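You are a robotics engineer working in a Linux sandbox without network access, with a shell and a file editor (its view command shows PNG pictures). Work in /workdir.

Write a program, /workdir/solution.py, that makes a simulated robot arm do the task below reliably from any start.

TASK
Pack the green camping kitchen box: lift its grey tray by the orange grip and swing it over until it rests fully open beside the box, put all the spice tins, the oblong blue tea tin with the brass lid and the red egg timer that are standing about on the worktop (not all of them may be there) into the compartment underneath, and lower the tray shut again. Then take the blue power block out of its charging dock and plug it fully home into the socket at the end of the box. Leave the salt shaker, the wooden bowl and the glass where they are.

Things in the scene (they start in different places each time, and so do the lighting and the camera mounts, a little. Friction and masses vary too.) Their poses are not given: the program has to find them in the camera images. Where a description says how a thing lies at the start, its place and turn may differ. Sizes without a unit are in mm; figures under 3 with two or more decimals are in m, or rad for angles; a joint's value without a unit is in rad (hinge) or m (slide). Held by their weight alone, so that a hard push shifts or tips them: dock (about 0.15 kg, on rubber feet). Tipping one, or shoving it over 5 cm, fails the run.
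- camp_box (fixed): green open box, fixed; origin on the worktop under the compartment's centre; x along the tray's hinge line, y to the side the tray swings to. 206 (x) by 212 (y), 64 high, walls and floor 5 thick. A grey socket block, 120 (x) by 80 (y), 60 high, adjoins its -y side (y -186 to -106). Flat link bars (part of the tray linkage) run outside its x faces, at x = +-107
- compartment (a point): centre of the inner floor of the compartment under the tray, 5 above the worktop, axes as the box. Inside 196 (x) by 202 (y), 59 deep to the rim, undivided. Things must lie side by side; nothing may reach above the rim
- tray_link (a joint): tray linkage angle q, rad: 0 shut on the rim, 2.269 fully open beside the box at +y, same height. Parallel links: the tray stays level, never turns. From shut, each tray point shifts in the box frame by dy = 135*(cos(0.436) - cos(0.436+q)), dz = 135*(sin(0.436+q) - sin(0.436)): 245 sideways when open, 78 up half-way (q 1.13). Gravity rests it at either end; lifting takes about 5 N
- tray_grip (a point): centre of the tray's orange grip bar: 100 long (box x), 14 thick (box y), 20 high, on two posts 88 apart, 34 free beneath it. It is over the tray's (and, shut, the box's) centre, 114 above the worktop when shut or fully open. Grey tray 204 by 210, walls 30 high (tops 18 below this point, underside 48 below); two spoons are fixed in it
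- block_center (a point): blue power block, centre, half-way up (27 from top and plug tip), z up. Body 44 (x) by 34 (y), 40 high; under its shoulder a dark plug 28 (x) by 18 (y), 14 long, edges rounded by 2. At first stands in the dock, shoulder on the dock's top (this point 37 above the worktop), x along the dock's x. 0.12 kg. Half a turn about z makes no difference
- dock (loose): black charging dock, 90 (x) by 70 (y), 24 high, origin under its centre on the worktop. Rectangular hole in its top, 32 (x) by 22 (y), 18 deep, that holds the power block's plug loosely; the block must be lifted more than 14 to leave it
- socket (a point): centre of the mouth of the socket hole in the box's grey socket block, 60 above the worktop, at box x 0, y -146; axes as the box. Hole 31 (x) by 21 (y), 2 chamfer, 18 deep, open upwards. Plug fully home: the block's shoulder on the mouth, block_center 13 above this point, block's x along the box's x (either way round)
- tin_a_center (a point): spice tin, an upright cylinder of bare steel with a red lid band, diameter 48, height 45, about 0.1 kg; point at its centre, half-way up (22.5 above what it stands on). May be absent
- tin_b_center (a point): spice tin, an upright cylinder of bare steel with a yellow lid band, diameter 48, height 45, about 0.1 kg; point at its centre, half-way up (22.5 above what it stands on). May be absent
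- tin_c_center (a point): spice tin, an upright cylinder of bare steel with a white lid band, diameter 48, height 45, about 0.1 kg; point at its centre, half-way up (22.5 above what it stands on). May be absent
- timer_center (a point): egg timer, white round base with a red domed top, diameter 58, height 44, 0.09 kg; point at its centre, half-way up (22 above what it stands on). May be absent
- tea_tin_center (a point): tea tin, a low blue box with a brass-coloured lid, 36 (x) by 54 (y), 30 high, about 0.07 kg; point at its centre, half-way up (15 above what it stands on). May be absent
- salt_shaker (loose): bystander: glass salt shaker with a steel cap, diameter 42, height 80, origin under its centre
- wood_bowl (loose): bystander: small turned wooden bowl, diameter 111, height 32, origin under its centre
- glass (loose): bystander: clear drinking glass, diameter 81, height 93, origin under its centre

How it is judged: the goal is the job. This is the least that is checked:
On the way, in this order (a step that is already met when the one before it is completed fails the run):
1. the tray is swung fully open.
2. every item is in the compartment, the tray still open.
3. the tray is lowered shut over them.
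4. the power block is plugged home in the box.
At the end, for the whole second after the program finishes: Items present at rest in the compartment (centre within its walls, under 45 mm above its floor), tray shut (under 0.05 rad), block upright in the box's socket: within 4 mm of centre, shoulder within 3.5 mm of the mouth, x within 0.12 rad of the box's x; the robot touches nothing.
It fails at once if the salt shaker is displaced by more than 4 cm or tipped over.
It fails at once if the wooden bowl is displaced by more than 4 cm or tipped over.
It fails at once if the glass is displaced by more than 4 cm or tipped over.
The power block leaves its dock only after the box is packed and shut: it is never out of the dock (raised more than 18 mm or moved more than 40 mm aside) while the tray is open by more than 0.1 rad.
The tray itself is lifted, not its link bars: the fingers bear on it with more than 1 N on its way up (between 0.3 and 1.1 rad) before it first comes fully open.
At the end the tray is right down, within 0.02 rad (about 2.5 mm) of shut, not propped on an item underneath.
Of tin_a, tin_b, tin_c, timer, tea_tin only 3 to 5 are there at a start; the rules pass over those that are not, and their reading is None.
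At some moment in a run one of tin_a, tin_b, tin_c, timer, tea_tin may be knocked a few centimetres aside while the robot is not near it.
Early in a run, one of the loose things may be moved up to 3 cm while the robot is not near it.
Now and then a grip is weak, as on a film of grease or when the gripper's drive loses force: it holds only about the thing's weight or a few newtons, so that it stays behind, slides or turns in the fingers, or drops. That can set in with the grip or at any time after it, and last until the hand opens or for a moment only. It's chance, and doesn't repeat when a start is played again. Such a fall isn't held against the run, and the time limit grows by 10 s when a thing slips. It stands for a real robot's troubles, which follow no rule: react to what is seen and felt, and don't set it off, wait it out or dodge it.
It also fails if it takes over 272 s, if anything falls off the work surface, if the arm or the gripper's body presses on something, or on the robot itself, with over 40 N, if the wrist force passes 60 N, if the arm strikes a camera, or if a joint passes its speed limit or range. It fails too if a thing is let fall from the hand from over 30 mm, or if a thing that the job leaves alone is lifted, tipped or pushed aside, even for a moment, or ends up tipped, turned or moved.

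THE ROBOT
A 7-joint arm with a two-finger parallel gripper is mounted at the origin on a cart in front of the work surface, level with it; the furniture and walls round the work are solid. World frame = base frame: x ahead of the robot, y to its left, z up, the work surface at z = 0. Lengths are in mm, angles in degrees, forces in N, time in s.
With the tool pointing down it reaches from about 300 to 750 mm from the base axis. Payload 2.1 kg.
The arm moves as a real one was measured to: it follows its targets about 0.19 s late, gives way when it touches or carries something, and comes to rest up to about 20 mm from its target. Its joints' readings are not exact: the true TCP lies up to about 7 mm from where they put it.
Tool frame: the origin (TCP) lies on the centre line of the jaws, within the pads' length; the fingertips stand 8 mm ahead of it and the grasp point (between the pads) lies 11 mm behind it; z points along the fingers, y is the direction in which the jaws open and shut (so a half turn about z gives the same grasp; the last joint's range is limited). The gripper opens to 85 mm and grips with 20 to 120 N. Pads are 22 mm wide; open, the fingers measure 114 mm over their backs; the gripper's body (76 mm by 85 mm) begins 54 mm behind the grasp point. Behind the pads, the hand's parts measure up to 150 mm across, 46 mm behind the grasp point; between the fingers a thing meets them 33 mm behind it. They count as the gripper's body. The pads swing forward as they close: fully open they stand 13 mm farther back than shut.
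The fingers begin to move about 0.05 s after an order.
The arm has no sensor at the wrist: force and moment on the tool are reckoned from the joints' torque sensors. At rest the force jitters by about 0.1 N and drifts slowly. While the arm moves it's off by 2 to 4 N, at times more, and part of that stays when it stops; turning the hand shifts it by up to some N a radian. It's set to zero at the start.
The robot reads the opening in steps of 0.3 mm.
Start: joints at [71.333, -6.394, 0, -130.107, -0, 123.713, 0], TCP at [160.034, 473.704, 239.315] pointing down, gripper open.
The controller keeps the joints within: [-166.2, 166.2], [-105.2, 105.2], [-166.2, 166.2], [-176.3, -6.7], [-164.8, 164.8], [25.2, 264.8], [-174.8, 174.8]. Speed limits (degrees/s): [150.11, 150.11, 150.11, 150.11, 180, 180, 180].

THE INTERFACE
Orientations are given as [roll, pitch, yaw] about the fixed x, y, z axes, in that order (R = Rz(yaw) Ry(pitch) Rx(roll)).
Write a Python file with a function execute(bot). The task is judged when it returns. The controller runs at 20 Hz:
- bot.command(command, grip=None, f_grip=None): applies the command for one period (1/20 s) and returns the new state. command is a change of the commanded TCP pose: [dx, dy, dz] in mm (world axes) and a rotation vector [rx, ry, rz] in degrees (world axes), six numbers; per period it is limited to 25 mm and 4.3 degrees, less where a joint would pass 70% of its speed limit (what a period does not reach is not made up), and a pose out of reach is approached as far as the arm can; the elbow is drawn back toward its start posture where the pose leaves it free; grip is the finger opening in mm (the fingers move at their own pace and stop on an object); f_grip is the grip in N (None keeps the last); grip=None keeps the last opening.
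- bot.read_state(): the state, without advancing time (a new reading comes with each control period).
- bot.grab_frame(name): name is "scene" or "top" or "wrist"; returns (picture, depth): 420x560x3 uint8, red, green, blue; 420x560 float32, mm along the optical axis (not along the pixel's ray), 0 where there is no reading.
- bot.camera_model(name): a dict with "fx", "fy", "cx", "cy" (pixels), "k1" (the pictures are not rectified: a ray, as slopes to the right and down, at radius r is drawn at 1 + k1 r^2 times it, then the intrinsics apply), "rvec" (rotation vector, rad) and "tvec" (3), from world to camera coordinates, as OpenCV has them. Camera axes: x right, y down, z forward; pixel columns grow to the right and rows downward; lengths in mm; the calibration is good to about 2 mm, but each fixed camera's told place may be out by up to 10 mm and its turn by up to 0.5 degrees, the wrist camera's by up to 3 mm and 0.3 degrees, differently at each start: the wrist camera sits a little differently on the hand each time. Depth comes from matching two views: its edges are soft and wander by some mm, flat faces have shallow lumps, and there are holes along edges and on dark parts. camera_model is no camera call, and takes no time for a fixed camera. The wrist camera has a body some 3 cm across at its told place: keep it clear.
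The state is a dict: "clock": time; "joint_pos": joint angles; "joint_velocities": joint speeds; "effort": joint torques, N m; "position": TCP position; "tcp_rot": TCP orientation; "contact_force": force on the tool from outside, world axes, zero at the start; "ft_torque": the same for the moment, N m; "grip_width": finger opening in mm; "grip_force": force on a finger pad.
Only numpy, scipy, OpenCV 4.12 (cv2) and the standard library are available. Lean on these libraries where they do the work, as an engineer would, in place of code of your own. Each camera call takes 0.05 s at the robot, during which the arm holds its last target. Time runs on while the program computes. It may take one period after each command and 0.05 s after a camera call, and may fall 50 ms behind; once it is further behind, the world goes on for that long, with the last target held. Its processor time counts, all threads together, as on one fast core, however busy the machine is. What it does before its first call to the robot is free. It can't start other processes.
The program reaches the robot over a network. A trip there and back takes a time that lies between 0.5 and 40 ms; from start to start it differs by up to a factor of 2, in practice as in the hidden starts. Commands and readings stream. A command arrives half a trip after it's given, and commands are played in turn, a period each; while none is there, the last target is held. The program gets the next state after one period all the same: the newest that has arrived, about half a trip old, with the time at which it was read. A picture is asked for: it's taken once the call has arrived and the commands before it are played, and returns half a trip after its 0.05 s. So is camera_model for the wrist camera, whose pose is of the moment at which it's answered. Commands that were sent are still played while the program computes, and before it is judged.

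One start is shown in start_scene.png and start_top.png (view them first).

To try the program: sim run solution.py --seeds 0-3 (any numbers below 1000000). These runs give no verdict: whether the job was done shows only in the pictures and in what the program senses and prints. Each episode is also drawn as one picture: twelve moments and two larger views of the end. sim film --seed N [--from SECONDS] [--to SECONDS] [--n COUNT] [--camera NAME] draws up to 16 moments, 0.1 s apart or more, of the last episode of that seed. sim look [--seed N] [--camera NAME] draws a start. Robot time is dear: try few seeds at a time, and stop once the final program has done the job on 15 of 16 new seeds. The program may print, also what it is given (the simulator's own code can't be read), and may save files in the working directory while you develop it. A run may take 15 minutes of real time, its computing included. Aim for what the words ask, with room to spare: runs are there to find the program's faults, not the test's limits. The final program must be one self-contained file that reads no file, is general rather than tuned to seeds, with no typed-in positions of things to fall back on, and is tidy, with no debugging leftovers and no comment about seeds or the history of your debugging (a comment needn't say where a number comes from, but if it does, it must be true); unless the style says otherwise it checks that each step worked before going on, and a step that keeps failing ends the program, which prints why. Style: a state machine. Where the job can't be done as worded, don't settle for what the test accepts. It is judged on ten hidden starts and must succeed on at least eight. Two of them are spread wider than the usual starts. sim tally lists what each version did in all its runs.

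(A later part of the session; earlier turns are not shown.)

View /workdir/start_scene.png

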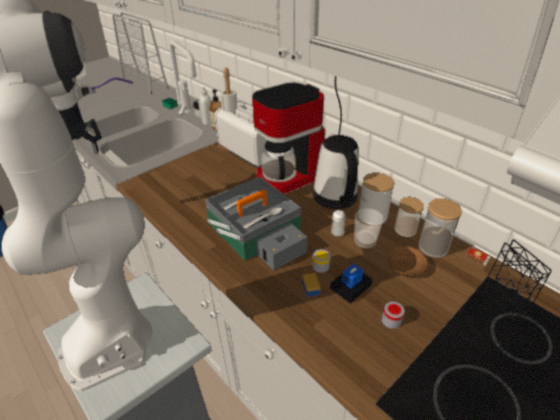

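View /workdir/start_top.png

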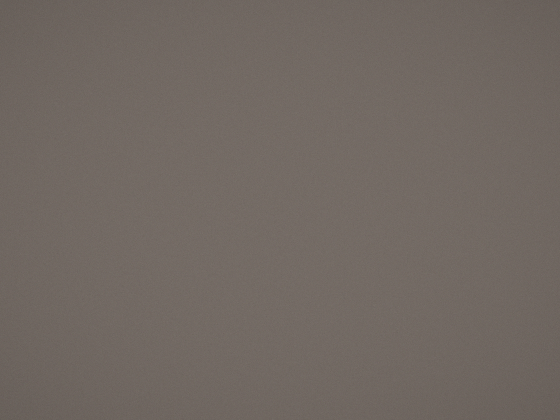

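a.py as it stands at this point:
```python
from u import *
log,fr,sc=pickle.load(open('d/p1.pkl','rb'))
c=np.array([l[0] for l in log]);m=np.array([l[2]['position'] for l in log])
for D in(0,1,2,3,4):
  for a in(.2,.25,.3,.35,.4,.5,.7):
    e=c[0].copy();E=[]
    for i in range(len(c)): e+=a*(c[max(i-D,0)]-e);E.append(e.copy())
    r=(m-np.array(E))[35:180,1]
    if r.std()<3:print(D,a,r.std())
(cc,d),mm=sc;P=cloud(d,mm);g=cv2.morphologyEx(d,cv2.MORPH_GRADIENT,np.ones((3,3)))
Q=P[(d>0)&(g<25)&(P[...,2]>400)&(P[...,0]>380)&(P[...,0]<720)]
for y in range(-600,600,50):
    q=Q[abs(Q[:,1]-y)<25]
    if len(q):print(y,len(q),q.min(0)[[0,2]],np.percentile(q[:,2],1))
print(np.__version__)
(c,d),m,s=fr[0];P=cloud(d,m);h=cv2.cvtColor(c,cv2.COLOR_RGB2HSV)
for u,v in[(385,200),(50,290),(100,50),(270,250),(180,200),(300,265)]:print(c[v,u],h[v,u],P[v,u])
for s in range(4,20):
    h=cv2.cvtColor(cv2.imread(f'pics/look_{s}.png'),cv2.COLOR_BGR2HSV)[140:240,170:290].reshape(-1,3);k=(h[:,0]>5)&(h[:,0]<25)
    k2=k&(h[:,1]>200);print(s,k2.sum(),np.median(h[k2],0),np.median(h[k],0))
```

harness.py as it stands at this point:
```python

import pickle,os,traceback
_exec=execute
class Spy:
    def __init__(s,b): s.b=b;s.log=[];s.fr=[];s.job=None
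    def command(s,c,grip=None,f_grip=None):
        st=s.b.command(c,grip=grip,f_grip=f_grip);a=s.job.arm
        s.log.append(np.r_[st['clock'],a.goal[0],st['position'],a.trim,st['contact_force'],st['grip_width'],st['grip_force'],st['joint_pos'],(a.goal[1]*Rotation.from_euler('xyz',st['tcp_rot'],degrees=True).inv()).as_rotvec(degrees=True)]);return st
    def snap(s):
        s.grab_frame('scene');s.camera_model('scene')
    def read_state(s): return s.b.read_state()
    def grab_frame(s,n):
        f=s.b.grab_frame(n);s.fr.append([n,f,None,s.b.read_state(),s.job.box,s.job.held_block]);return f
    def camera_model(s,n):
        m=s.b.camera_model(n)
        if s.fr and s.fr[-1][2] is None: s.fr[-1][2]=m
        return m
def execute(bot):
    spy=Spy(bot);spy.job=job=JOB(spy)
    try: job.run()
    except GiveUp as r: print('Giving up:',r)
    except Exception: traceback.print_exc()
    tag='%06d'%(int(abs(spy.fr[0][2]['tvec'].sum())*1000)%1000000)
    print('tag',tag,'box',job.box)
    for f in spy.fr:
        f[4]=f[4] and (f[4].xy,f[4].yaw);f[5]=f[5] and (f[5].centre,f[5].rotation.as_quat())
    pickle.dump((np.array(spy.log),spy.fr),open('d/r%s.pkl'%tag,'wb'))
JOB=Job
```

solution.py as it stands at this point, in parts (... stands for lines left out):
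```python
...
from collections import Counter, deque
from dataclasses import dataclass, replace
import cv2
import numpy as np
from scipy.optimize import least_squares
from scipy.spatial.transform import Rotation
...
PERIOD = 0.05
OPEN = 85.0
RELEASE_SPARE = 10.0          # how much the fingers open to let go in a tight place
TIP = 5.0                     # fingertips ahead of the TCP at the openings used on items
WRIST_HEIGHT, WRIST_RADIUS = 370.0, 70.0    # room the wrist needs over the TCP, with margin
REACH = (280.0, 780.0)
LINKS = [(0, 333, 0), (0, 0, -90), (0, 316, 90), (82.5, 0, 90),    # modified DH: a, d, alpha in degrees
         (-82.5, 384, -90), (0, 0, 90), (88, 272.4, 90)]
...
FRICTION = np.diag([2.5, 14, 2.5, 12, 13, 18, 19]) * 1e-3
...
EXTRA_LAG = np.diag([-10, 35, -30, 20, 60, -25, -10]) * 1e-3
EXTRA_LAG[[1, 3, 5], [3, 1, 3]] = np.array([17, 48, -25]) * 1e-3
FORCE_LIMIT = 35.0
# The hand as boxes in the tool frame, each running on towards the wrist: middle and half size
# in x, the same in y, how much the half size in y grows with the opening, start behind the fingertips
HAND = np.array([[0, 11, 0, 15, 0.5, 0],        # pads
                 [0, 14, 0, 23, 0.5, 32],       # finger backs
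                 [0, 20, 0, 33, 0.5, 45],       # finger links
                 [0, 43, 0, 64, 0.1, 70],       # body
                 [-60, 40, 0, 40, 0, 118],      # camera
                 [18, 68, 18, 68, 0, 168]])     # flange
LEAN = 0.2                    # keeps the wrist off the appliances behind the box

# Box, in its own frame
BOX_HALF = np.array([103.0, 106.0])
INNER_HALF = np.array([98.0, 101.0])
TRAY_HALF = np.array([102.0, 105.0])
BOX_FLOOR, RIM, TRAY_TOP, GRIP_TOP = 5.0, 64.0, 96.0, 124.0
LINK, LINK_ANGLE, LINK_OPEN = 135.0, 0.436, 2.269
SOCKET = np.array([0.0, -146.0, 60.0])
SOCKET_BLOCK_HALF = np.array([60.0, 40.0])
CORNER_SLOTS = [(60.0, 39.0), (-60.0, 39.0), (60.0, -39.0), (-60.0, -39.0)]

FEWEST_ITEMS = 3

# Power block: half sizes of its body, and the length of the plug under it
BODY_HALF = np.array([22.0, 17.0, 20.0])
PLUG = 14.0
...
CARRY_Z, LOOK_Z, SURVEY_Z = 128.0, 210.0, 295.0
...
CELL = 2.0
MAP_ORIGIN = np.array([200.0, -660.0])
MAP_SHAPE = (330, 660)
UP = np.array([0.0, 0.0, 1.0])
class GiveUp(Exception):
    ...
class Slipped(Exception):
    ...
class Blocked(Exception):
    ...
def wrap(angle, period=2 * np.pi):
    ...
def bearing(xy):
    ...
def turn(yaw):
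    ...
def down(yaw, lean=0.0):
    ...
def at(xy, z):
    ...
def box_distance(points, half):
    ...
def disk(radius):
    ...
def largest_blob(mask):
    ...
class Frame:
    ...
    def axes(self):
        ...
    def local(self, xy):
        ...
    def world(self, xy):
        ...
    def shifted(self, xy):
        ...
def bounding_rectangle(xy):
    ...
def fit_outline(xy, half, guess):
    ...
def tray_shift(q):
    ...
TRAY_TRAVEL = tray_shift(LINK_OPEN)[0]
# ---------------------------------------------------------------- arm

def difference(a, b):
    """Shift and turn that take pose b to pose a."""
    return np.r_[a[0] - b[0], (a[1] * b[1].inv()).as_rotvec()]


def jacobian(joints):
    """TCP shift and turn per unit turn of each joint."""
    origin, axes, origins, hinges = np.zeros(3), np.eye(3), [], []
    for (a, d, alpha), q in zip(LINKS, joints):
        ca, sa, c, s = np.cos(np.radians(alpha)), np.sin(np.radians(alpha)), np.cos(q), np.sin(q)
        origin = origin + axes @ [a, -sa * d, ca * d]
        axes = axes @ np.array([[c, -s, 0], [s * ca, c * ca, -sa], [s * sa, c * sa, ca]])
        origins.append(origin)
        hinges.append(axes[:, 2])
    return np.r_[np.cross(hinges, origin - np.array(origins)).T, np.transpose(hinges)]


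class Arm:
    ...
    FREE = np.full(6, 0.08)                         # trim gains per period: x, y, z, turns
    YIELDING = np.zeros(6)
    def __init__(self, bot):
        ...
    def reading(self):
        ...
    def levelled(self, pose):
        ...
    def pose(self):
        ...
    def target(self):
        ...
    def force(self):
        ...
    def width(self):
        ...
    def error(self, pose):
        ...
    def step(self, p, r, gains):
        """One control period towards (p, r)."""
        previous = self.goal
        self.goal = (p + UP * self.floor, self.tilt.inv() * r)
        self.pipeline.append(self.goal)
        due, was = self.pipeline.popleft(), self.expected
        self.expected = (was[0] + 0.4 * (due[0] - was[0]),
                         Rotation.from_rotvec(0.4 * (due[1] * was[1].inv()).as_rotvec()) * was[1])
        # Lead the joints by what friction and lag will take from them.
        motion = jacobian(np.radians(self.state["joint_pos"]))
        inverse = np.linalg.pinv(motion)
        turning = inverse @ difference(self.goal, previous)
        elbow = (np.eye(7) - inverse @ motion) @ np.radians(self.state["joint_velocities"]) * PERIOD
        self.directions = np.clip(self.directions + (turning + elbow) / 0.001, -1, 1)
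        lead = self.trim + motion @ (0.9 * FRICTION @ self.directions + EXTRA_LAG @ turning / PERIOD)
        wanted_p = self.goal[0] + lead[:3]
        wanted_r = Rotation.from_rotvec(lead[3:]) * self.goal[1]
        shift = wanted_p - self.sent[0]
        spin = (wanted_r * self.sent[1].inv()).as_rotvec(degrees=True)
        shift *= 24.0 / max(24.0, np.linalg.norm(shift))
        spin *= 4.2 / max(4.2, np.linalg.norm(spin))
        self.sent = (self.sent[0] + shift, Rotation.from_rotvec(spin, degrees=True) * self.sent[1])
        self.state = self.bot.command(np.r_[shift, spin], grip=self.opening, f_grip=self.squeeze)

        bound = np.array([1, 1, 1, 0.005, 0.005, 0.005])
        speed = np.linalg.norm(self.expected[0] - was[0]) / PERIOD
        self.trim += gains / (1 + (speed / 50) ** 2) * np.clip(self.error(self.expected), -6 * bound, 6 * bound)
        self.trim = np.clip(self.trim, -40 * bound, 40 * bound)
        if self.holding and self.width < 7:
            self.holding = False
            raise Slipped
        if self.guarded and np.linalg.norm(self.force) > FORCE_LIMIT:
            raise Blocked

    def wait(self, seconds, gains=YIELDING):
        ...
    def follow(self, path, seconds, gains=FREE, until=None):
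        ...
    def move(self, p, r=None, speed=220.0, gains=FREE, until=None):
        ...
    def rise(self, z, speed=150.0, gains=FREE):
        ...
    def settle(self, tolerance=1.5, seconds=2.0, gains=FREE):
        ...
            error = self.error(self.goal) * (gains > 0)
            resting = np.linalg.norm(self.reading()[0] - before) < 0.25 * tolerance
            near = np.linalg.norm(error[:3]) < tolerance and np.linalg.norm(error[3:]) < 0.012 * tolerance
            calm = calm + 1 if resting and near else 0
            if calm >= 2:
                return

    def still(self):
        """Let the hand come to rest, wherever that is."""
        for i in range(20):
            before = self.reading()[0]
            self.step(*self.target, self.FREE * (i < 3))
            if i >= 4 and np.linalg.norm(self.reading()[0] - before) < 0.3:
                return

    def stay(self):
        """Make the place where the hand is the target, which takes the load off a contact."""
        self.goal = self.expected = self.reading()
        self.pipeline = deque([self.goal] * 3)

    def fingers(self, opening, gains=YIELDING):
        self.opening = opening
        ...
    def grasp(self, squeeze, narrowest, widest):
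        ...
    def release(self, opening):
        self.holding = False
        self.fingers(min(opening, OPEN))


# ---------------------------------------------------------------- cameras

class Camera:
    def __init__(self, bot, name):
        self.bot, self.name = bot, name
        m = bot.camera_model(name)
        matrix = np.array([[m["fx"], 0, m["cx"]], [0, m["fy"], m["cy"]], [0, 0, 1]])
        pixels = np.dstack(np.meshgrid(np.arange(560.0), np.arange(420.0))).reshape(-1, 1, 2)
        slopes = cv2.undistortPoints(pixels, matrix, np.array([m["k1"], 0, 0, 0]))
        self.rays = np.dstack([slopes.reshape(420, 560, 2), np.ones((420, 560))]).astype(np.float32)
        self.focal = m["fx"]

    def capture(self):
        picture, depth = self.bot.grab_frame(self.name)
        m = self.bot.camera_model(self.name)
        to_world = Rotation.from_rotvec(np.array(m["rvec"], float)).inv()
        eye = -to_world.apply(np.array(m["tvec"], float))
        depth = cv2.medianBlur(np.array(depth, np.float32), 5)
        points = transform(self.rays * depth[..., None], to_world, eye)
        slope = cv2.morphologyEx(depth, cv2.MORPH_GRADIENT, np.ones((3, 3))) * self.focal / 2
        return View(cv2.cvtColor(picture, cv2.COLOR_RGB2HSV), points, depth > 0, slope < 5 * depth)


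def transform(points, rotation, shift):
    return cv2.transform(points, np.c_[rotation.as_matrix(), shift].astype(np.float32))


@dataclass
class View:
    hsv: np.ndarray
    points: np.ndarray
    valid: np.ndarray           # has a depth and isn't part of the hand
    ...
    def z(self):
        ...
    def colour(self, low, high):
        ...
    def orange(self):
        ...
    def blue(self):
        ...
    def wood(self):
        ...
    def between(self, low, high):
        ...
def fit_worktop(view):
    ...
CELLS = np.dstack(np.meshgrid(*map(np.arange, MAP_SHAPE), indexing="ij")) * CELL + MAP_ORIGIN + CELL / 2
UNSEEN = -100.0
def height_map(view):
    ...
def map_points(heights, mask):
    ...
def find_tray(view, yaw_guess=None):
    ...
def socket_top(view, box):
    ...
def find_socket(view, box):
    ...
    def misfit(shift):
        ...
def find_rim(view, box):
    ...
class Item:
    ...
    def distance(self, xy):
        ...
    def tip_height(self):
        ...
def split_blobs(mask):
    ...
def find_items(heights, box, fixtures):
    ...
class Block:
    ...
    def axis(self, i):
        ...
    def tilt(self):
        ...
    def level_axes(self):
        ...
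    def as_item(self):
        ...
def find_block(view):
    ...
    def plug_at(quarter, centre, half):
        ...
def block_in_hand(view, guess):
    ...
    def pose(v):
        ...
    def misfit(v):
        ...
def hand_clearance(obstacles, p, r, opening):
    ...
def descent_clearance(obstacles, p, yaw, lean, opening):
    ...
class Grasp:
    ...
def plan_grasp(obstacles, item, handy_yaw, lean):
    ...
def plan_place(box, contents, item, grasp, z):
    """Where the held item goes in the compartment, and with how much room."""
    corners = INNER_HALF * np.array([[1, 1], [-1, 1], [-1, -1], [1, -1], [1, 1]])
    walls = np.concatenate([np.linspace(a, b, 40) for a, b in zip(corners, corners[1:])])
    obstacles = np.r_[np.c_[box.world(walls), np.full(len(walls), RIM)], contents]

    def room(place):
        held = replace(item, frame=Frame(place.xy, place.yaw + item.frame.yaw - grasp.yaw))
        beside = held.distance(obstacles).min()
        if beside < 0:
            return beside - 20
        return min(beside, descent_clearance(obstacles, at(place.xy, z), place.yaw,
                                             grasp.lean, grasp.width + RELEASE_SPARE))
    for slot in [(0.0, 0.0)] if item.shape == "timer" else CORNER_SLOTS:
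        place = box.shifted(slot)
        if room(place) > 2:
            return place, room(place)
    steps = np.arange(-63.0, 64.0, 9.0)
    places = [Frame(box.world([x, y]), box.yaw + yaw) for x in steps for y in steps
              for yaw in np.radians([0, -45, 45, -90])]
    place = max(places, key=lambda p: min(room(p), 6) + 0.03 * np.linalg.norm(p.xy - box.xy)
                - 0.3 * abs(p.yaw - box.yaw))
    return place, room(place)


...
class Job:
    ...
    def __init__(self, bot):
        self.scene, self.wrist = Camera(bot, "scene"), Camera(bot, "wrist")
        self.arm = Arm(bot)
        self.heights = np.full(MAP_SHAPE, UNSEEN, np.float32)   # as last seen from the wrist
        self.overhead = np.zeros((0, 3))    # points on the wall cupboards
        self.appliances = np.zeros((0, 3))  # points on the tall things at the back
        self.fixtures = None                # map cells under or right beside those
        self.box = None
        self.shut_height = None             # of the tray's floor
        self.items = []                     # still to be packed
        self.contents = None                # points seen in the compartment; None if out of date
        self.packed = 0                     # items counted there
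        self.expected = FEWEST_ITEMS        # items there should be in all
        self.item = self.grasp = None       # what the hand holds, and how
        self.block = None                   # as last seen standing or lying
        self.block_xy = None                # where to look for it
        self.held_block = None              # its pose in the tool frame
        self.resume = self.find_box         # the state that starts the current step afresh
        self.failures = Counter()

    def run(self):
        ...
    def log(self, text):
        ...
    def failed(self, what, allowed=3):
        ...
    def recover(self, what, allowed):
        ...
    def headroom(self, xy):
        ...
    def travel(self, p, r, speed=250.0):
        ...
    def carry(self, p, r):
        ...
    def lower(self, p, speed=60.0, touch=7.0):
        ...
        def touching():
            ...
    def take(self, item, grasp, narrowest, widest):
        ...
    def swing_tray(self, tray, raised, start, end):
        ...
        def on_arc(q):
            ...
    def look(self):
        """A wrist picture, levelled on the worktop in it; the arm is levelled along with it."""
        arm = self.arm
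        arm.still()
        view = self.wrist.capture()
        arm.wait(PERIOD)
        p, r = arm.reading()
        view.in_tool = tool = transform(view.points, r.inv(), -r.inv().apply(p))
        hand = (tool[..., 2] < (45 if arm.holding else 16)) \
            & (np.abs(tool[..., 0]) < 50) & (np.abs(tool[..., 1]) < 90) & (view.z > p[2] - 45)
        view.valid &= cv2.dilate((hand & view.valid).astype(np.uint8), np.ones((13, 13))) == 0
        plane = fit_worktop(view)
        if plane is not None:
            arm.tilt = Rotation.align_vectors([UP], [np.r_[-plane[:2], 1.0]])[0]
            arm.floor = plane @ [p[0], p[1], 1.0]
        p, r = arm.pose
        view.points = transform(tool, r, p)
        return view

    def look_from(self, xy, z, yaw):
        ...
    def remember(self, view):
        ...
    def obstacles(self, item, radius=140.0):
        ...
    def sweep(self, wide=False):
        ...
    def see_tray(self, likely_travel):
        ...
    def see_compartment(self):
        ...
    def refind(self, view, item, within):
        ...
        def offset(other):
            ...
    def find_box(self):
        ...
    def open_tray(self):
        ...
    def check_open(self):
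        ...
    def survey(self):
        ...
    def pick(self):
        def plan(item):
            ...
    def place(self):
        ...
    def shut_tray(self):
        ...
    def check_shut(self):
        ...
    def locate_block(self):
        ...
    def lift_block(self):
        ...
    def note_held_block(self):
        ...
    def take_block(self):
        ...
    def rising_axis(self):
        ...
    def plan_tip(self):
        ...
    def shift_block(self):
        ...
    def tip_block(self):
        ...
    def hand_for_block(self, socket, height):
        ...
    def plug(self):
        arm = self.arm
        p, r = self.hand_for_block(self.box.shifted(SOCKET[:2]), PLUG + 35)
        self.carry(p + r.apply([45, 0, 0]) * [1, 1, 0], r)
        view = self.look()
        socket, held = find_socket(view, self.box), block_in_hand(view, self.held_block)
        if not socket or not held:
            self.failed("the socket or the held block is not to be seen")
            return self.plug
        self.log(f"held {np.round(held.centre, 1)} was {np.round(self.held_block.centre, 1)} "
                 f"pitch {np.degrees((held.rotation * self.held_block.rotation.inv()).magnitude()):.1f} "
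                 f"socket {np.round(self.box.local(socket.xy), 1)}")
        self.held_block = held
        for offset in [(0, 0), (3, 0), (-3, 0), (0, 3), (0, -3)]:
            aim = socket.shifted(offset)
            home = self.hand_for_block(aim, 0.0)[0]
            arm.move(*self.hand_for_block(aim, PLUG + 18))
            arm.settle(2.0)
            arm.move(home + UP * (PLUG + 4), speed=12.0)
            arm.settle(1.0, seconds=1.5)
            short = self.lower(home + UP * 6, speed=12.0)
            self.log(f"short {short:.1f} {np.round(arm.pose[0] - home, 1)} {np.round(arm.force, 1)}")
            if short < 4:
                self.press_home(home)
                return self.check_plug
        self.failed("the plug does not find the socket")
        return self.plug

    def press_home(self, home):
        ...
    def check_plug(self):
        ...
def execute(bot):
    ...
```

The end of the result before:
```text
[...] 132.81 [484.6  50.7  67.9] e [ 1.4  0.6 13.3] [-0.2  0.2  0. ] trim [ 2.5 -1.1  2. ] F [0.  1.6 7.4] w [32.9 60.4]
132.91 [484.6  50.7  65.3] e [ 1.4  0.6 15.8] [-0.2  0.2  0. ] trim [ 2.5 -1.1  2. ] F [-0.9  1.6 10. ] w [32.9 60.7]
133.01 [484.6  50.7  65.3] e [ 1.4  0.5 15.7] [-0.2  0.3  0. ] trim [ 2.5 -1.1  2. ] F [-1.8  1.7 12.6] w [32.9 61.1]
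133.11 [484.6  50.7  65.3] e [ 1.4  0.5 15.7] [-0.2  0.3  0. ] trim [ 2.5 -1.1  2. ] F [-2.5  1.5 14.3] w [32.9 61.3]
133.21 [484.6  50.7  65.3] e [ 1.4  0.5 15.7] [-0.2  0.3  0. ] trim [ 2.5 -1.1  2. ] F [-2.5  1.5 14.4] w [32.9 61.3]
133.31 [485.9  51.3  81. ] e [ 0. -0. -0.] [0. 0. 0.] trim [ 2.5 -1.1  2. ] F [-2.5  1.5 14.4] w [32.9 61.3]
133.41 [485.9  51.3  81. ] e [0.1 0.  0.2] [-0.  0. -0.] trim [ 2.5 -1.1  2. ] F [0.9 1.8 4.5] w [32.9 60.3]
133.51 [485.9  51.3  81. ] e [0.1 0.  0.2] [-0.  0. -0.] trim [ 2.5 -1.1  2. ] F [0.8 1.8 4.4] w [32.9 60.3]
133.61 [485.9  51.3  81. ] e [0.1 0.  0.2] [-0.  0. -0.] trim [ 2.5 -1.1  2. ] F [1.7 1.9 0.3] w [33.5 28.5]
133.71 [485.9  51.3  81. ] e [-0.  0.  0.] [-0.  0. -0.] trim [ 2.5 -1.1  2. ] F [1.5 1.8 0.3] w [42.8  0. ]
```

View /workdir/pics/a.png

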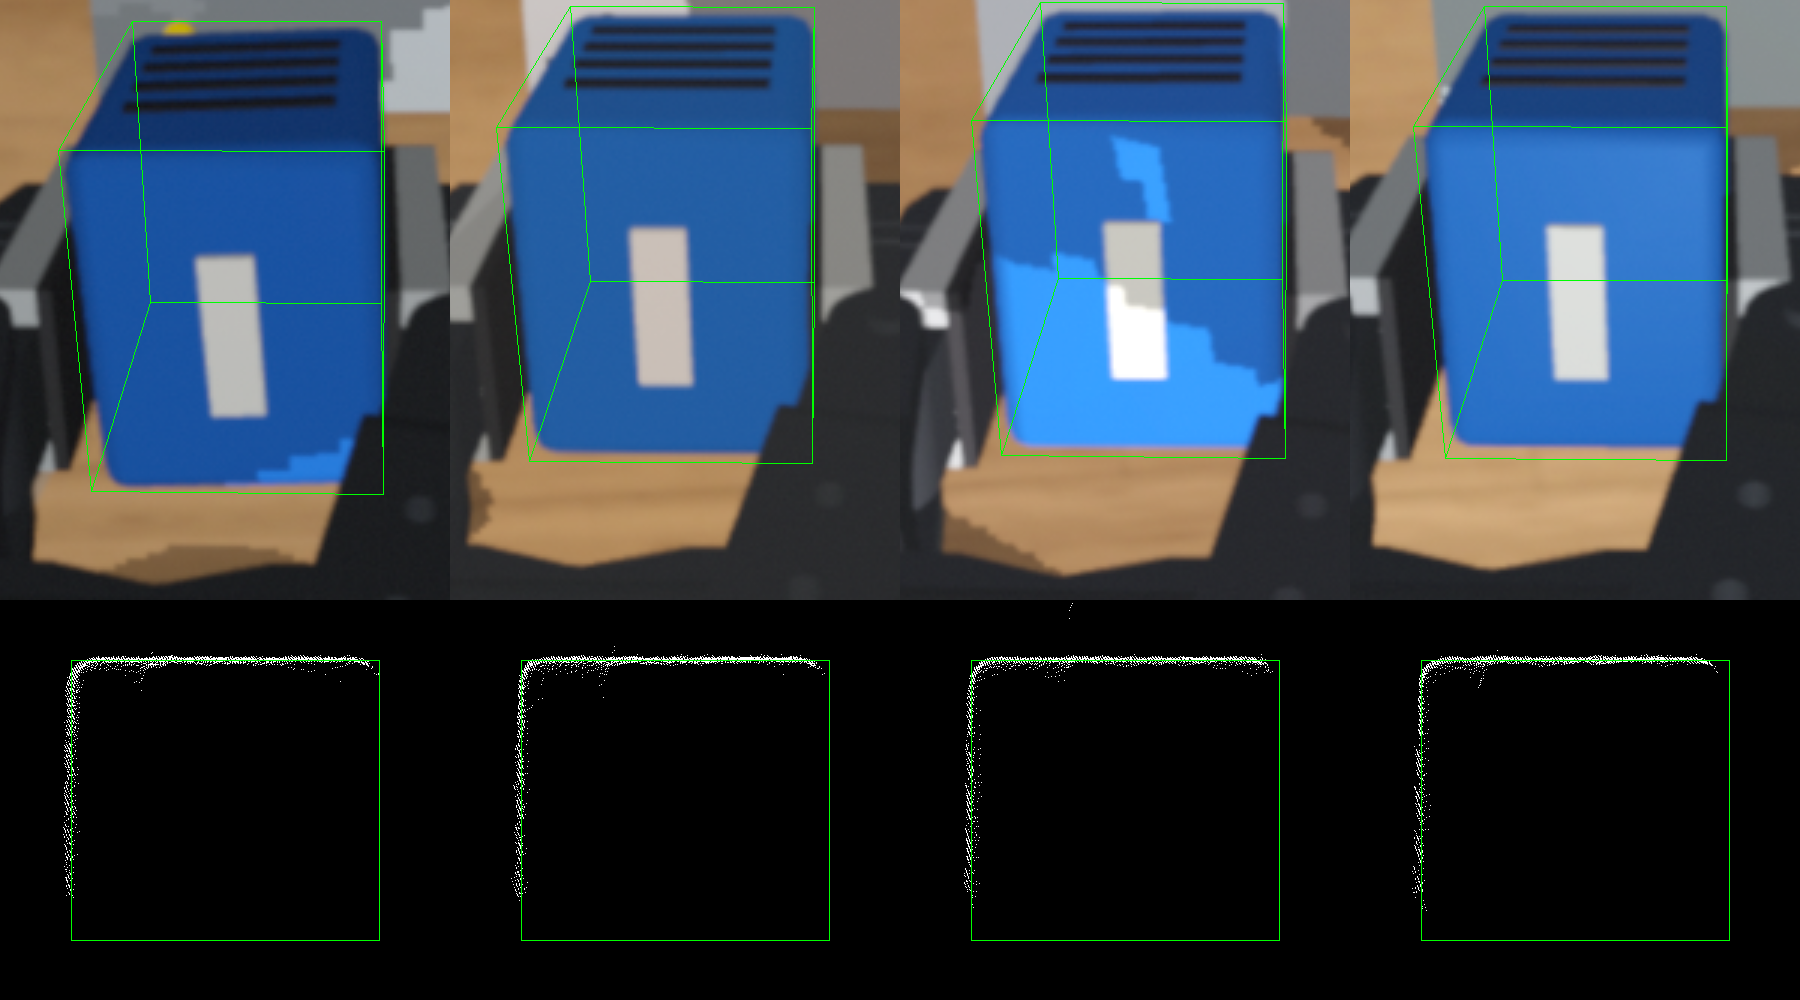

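```bash
cd /workdir; python3 - <<'E'
s=open('solution.py').read()
def R(a,b):
    global s
    assert s.count(a)==1,a
    s=s.replace(a,b)
def B(a,b,new):
    global s
    i=s.index(a);j=s.index(b,i);s=s[:i]+new+s[j:]
B("class Camera:","def transform",'''class Camera:
    """Gives points in the frame of what the camera is fixed to, whose present pose is `mount`."""

    def __init__(self, bot, name, mount=(np.zeros(3), Rotation.identity())):
        self.bot, self.name = bot, name
        m = bot.camera_model(name)
        matrix = np.array([[m["fx"], 0, m["cx"]], [0, m["fy"], m["cy"]], [0, 0, 1]])
        pixels = np.dstack(np.meshgrid(np.arange(560.0), np.arange(420.0))).reshape(-1, 1, 2)
        slopes = cv2.undistortPoints(pixels, matrix, np.array([m["k1"], 0, 0, 0]))
        self.rays = np.dstack([slopes.reshape(420, 560, 2), np.ones((420, 560))]).astype(np.float32)
        self.focal = m["fx"]
        to_world = Rotation.from_rotvec(np.array(m["rvec"], float)).inv()
        self.rotation = mount[1].inv() * to_world
        self.eye = mount[1].inv().apply(-to_world.apply(np.array(m["tvec"], float)) - mount[0])

    def capture(self):
        picture, depth = self.bot.grab_frame(self.name)
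        depth = cv2.medianBlur(np.array(depth, np.float32), 5)
        points = transform(self.rays * depth[..., None], self.rotation, self.eye)
        slope = cv2.morphologyEx(depth, cv2.MORPH_GRADIENT, np.ones((3, 3))) * self.focal / 2
        return View(cv2.cvtColor(picture, cv2.COLOR_RGB2HSV), points, depth > 0, slope < 5 * depth)


''')
R("""        self.scene, self.wrist = Camera(bot, "scene"), Camera(bot, "wrist")
        self.arm = Arm(bot)
""","""        self.arm = Arm(bot)
        self.scene, self.wrist = Camera(bot, "scene"), Camera(bot, "wrist", self.arm.reading())
""")
B("        arm.still()\n        view = self.wrist","        hand = (tool","""        arm.still()
        before = arm.reading()
        view = self.wrist.capture()
        arm.wait(PERIOD)
        p, r = blend(before, arm.reading(), 0.5)
        view.in_tool = tool = view.points
        view.points = transform(tool, r, p)
""")
R("""        p, r = arm.pose
        view.points = transform(tool, r, p)
        return view""","""        p, r = arm.levelled((p, r))
        view.points = transform(tool, r, p)
        return view""")
R("def jacobian(",'''def blend(a, b, share):
    """The pose that lies `share` of the way from a to b."""
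    change = share * difference(b, a)
    return a[0] + change[:3], Rotation.from_rotvec(change[3:]) * a[1]


def jacobian(''')
B("        due, was =","        # Lead","""        was = self.expected
        self.expected = blend(was, self.pipeline.popleft(), 0.4)
""")
B("    def still(self):","    def stay",'''    def still(self):
        """Let the hand come to rest, wherever that is."""
        places = deque(maxlen=3)
        for i in range(20):
            self.step(*self.target, self.FREE * (i < 3))
            places.append(self.reading()[0])
            if i >= 5 and np.linalg.norm(np.ptp(places, axis=0)) < 0.6:
                return

''')
R("[0, 20, 0, 33, 0.5, 45],","[0, 20, 0, 33, 0.5, 47],")
R("CORNER_SLOTS = [(60.0, 39.0), (-60.0, 39.0), (60.0, -39.0), (-60.0, -39.0)]","CORNER_SLOTS = np.array([[60.0, 37.0], [-60.0, 37.0], [60.0, -37.0], [-60.0, -37.0]])")
B("""    for slot in [(0.0, 0.0)] if""","    steps = np.arange","""    # The timer, being widest, has the middle; the others have a corner each.
    nudges = np.array([[x, y] for x in (0, -3, 3) for y in (0, -3, 3)])
    for slot in np.zeros((1, 2)) if item.shape == "timer" else CORNER_SLOTS:
        place = max((box.shifted(slot + nudge) for nudge in nudges), key=lambda p: min(room(p), 4))
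        if room(place) > 1.5:
            return place, room(place)
""")
R("r.apply([45, 0, 0])","r.apply([32, 0, 0])")
R("""        for offset in [(0, 0), (3, 0), (-3, 0), (0, 3), (0, -3)]:
            aim = socket.shifted(offset)
""","""        ring = np.pi / 2 * np.array([1, 3, 0, 2]) + np.pi / 4 * self.failures["the plug does not find the socket"]
        for offset in np.r_[[[0, 0]], 2.5 * np.c_[np.cos(ring), np.sin(ring)]]:
            aim = socket.shifted(offset)
""")
open('solution.py','w').write(s)
h=open('harness.py').read()
h=h.replace("s.fr.append([n,f,None,","s.fr.append([n,f,s.m[n],").replace("s.job=None","s.job=None;s.m={}").replace("        if s.fr and s.fr[-1][2] is None: s.fr[-1][2]=m\n","        s.m[n]=m\n").replace(";s.camera_model('scene')","")
h=h.replace("    for f in spy.fr:\n","""    for f in spy.fr:
        if f[0]=='wrist':
            r=Rotation.from_euler('xyz',f[3]['tcp_rot'],degrees=True);rc=(r*job.wrist.rotation).inv()
            f[2]=dict(f[2],rvec=rc.as_rotvec(),tvec=-rc.apply(r.apply(job.wrist.eye)+f[3]['position']))
""")
open('harness.py','w').write(h)
E
cat > t3.py <<'E'
from solution import *
import itertools,time
rng=np.random.default_rng(0);box=Frame(np.array([480.,200]),.2);W=[]
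for order in set(itertools.permutations('tttmo')):
  for flip in(0,1):
    C=np.zeros((0,3));out=[]
    for k in order:
        it={'t':Item(Frame(np.zeros(2),0),np.full(2,48.),46,'tin',False),'m':Item(Frame(np.zeros(2),0),np.full(2,58.),44,'timer',False),'o':Item(Frame(np.zeros(2),0),np.array([54.,36]),30.5,'oblong',False)}[k]
        g=Grasp(np.pi/2*flip*(k=='o'),LEAN,it.size[1-(flip and k=='o')]-1.3,0,0);t=time.time()
        p,r=plan_place(box,C,it,g,10+it.tip_height());out.append('%s%s %.0f (%.1fs)'%(k,np.round(box.local(p.xy)),r,time.time()-t));W.append((r,flip))
        h=replace(it,frame=Frame(p.xy+rng.normal(0,1.3,2),p.yaw-g.yaw));m=h.distance(CELLS)<0
        C=np.r_[C,np.c_[CELLS[m],np.where(k=='m',49-(np.linalg.norm(CELLS[m]-p.xy,axis=1)/29)**3*22,it.top+5)][::3]]
    if min(w[0] for w in W[-5:])<3 or rng.random()<.1:print(flip,*out)
E
python3 t3.py
```

```text
1 t[60. 37.] 4 (0.0s) m[0. 0.] 19 (0.0s) o[-60.  34.] 3 (0.0s) t[ 60. -37.] 4 (0.0s) t[-63. -40.] 4 (0.0s)
1 t[60. 37.] 4 (0.0s) o[-60.  34.] 3 (0.0s) t[ 60. -37.] 4 (0.0s) t[-63. -40.] 4 (0.0s) m[0. 0.] 13 (0.0s)
1 m[0. 0.] 32 (0.0s) o[57. 34.] 3 (0.0s) t[-60.  37.] 4 (0.0s) t[ 63. -40.] 4 (0.0s) t[-60. -37.] 4 (0.0s)
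1 t[60. 37.] 4 (0.0s) t[-60.  37.] 4 (0.0s) o[-27. -63.] 7 (0.3s) m[3. 3.] 2 (0.0s) t[ 60. -37.] 4 (0.0s)
1 o[57. 34.] 3 (0.0s) t[-60.  37.] 4 (0.0s) t[ 63. -40.] 4 (0.0s) t[-60. -37.] 4 (0.0s) m[0. 0.] 10 (0.0s)
1 m[0. 0.] 32 (0.0s) t[60. 37.] 4 (0.0s) o[-60.  34.] 3 (0.0s) t[ 60. -37.] 4 (0.0s) t[-63. -40.] 4 (0.0s)
1 t[60. 37.] 4 (0.0s) o[-60.  34.] 3 (0.0s) t[ 60. -37.] 4 (0.0s) m[0. 0.] 16 (0.0s) t[-63. -40.] 4 (0.0s)
1 t[60. 37.] 4 (0.0s) o[-60.  34.] 3 (0.0s) m[0. 0.] 14 (0.0s) t[ 57. -37.] 4 (0.0s) t[-63. -40.] 4 (0.0s)
1 o[57. 34.] 3 (0.0s) m[0. 0.] 13 (0.0s) t[-60.  37.] 4 (0.0s) t[ 63. -40.] 4 (0.0s) t[-60. -37.] 4 (0.0s)
1 o[57. 34.] 3 (0.0s) t[-60.  37.] 4 (0.0s) t[ 63. -40.] 4 (0.0s) m[0. 0.] 9 (0.0s) t[-60. -37.] 4 (0.0s)
1 o[57. 34.] 3 (0.0s) t[-60.  37.] 4 (0.0s) m[0. 0.] 7 (0.0s) t[ 60. -40.] 2 (0.0s) t[-60. -37.] 4 (0.0s)
```

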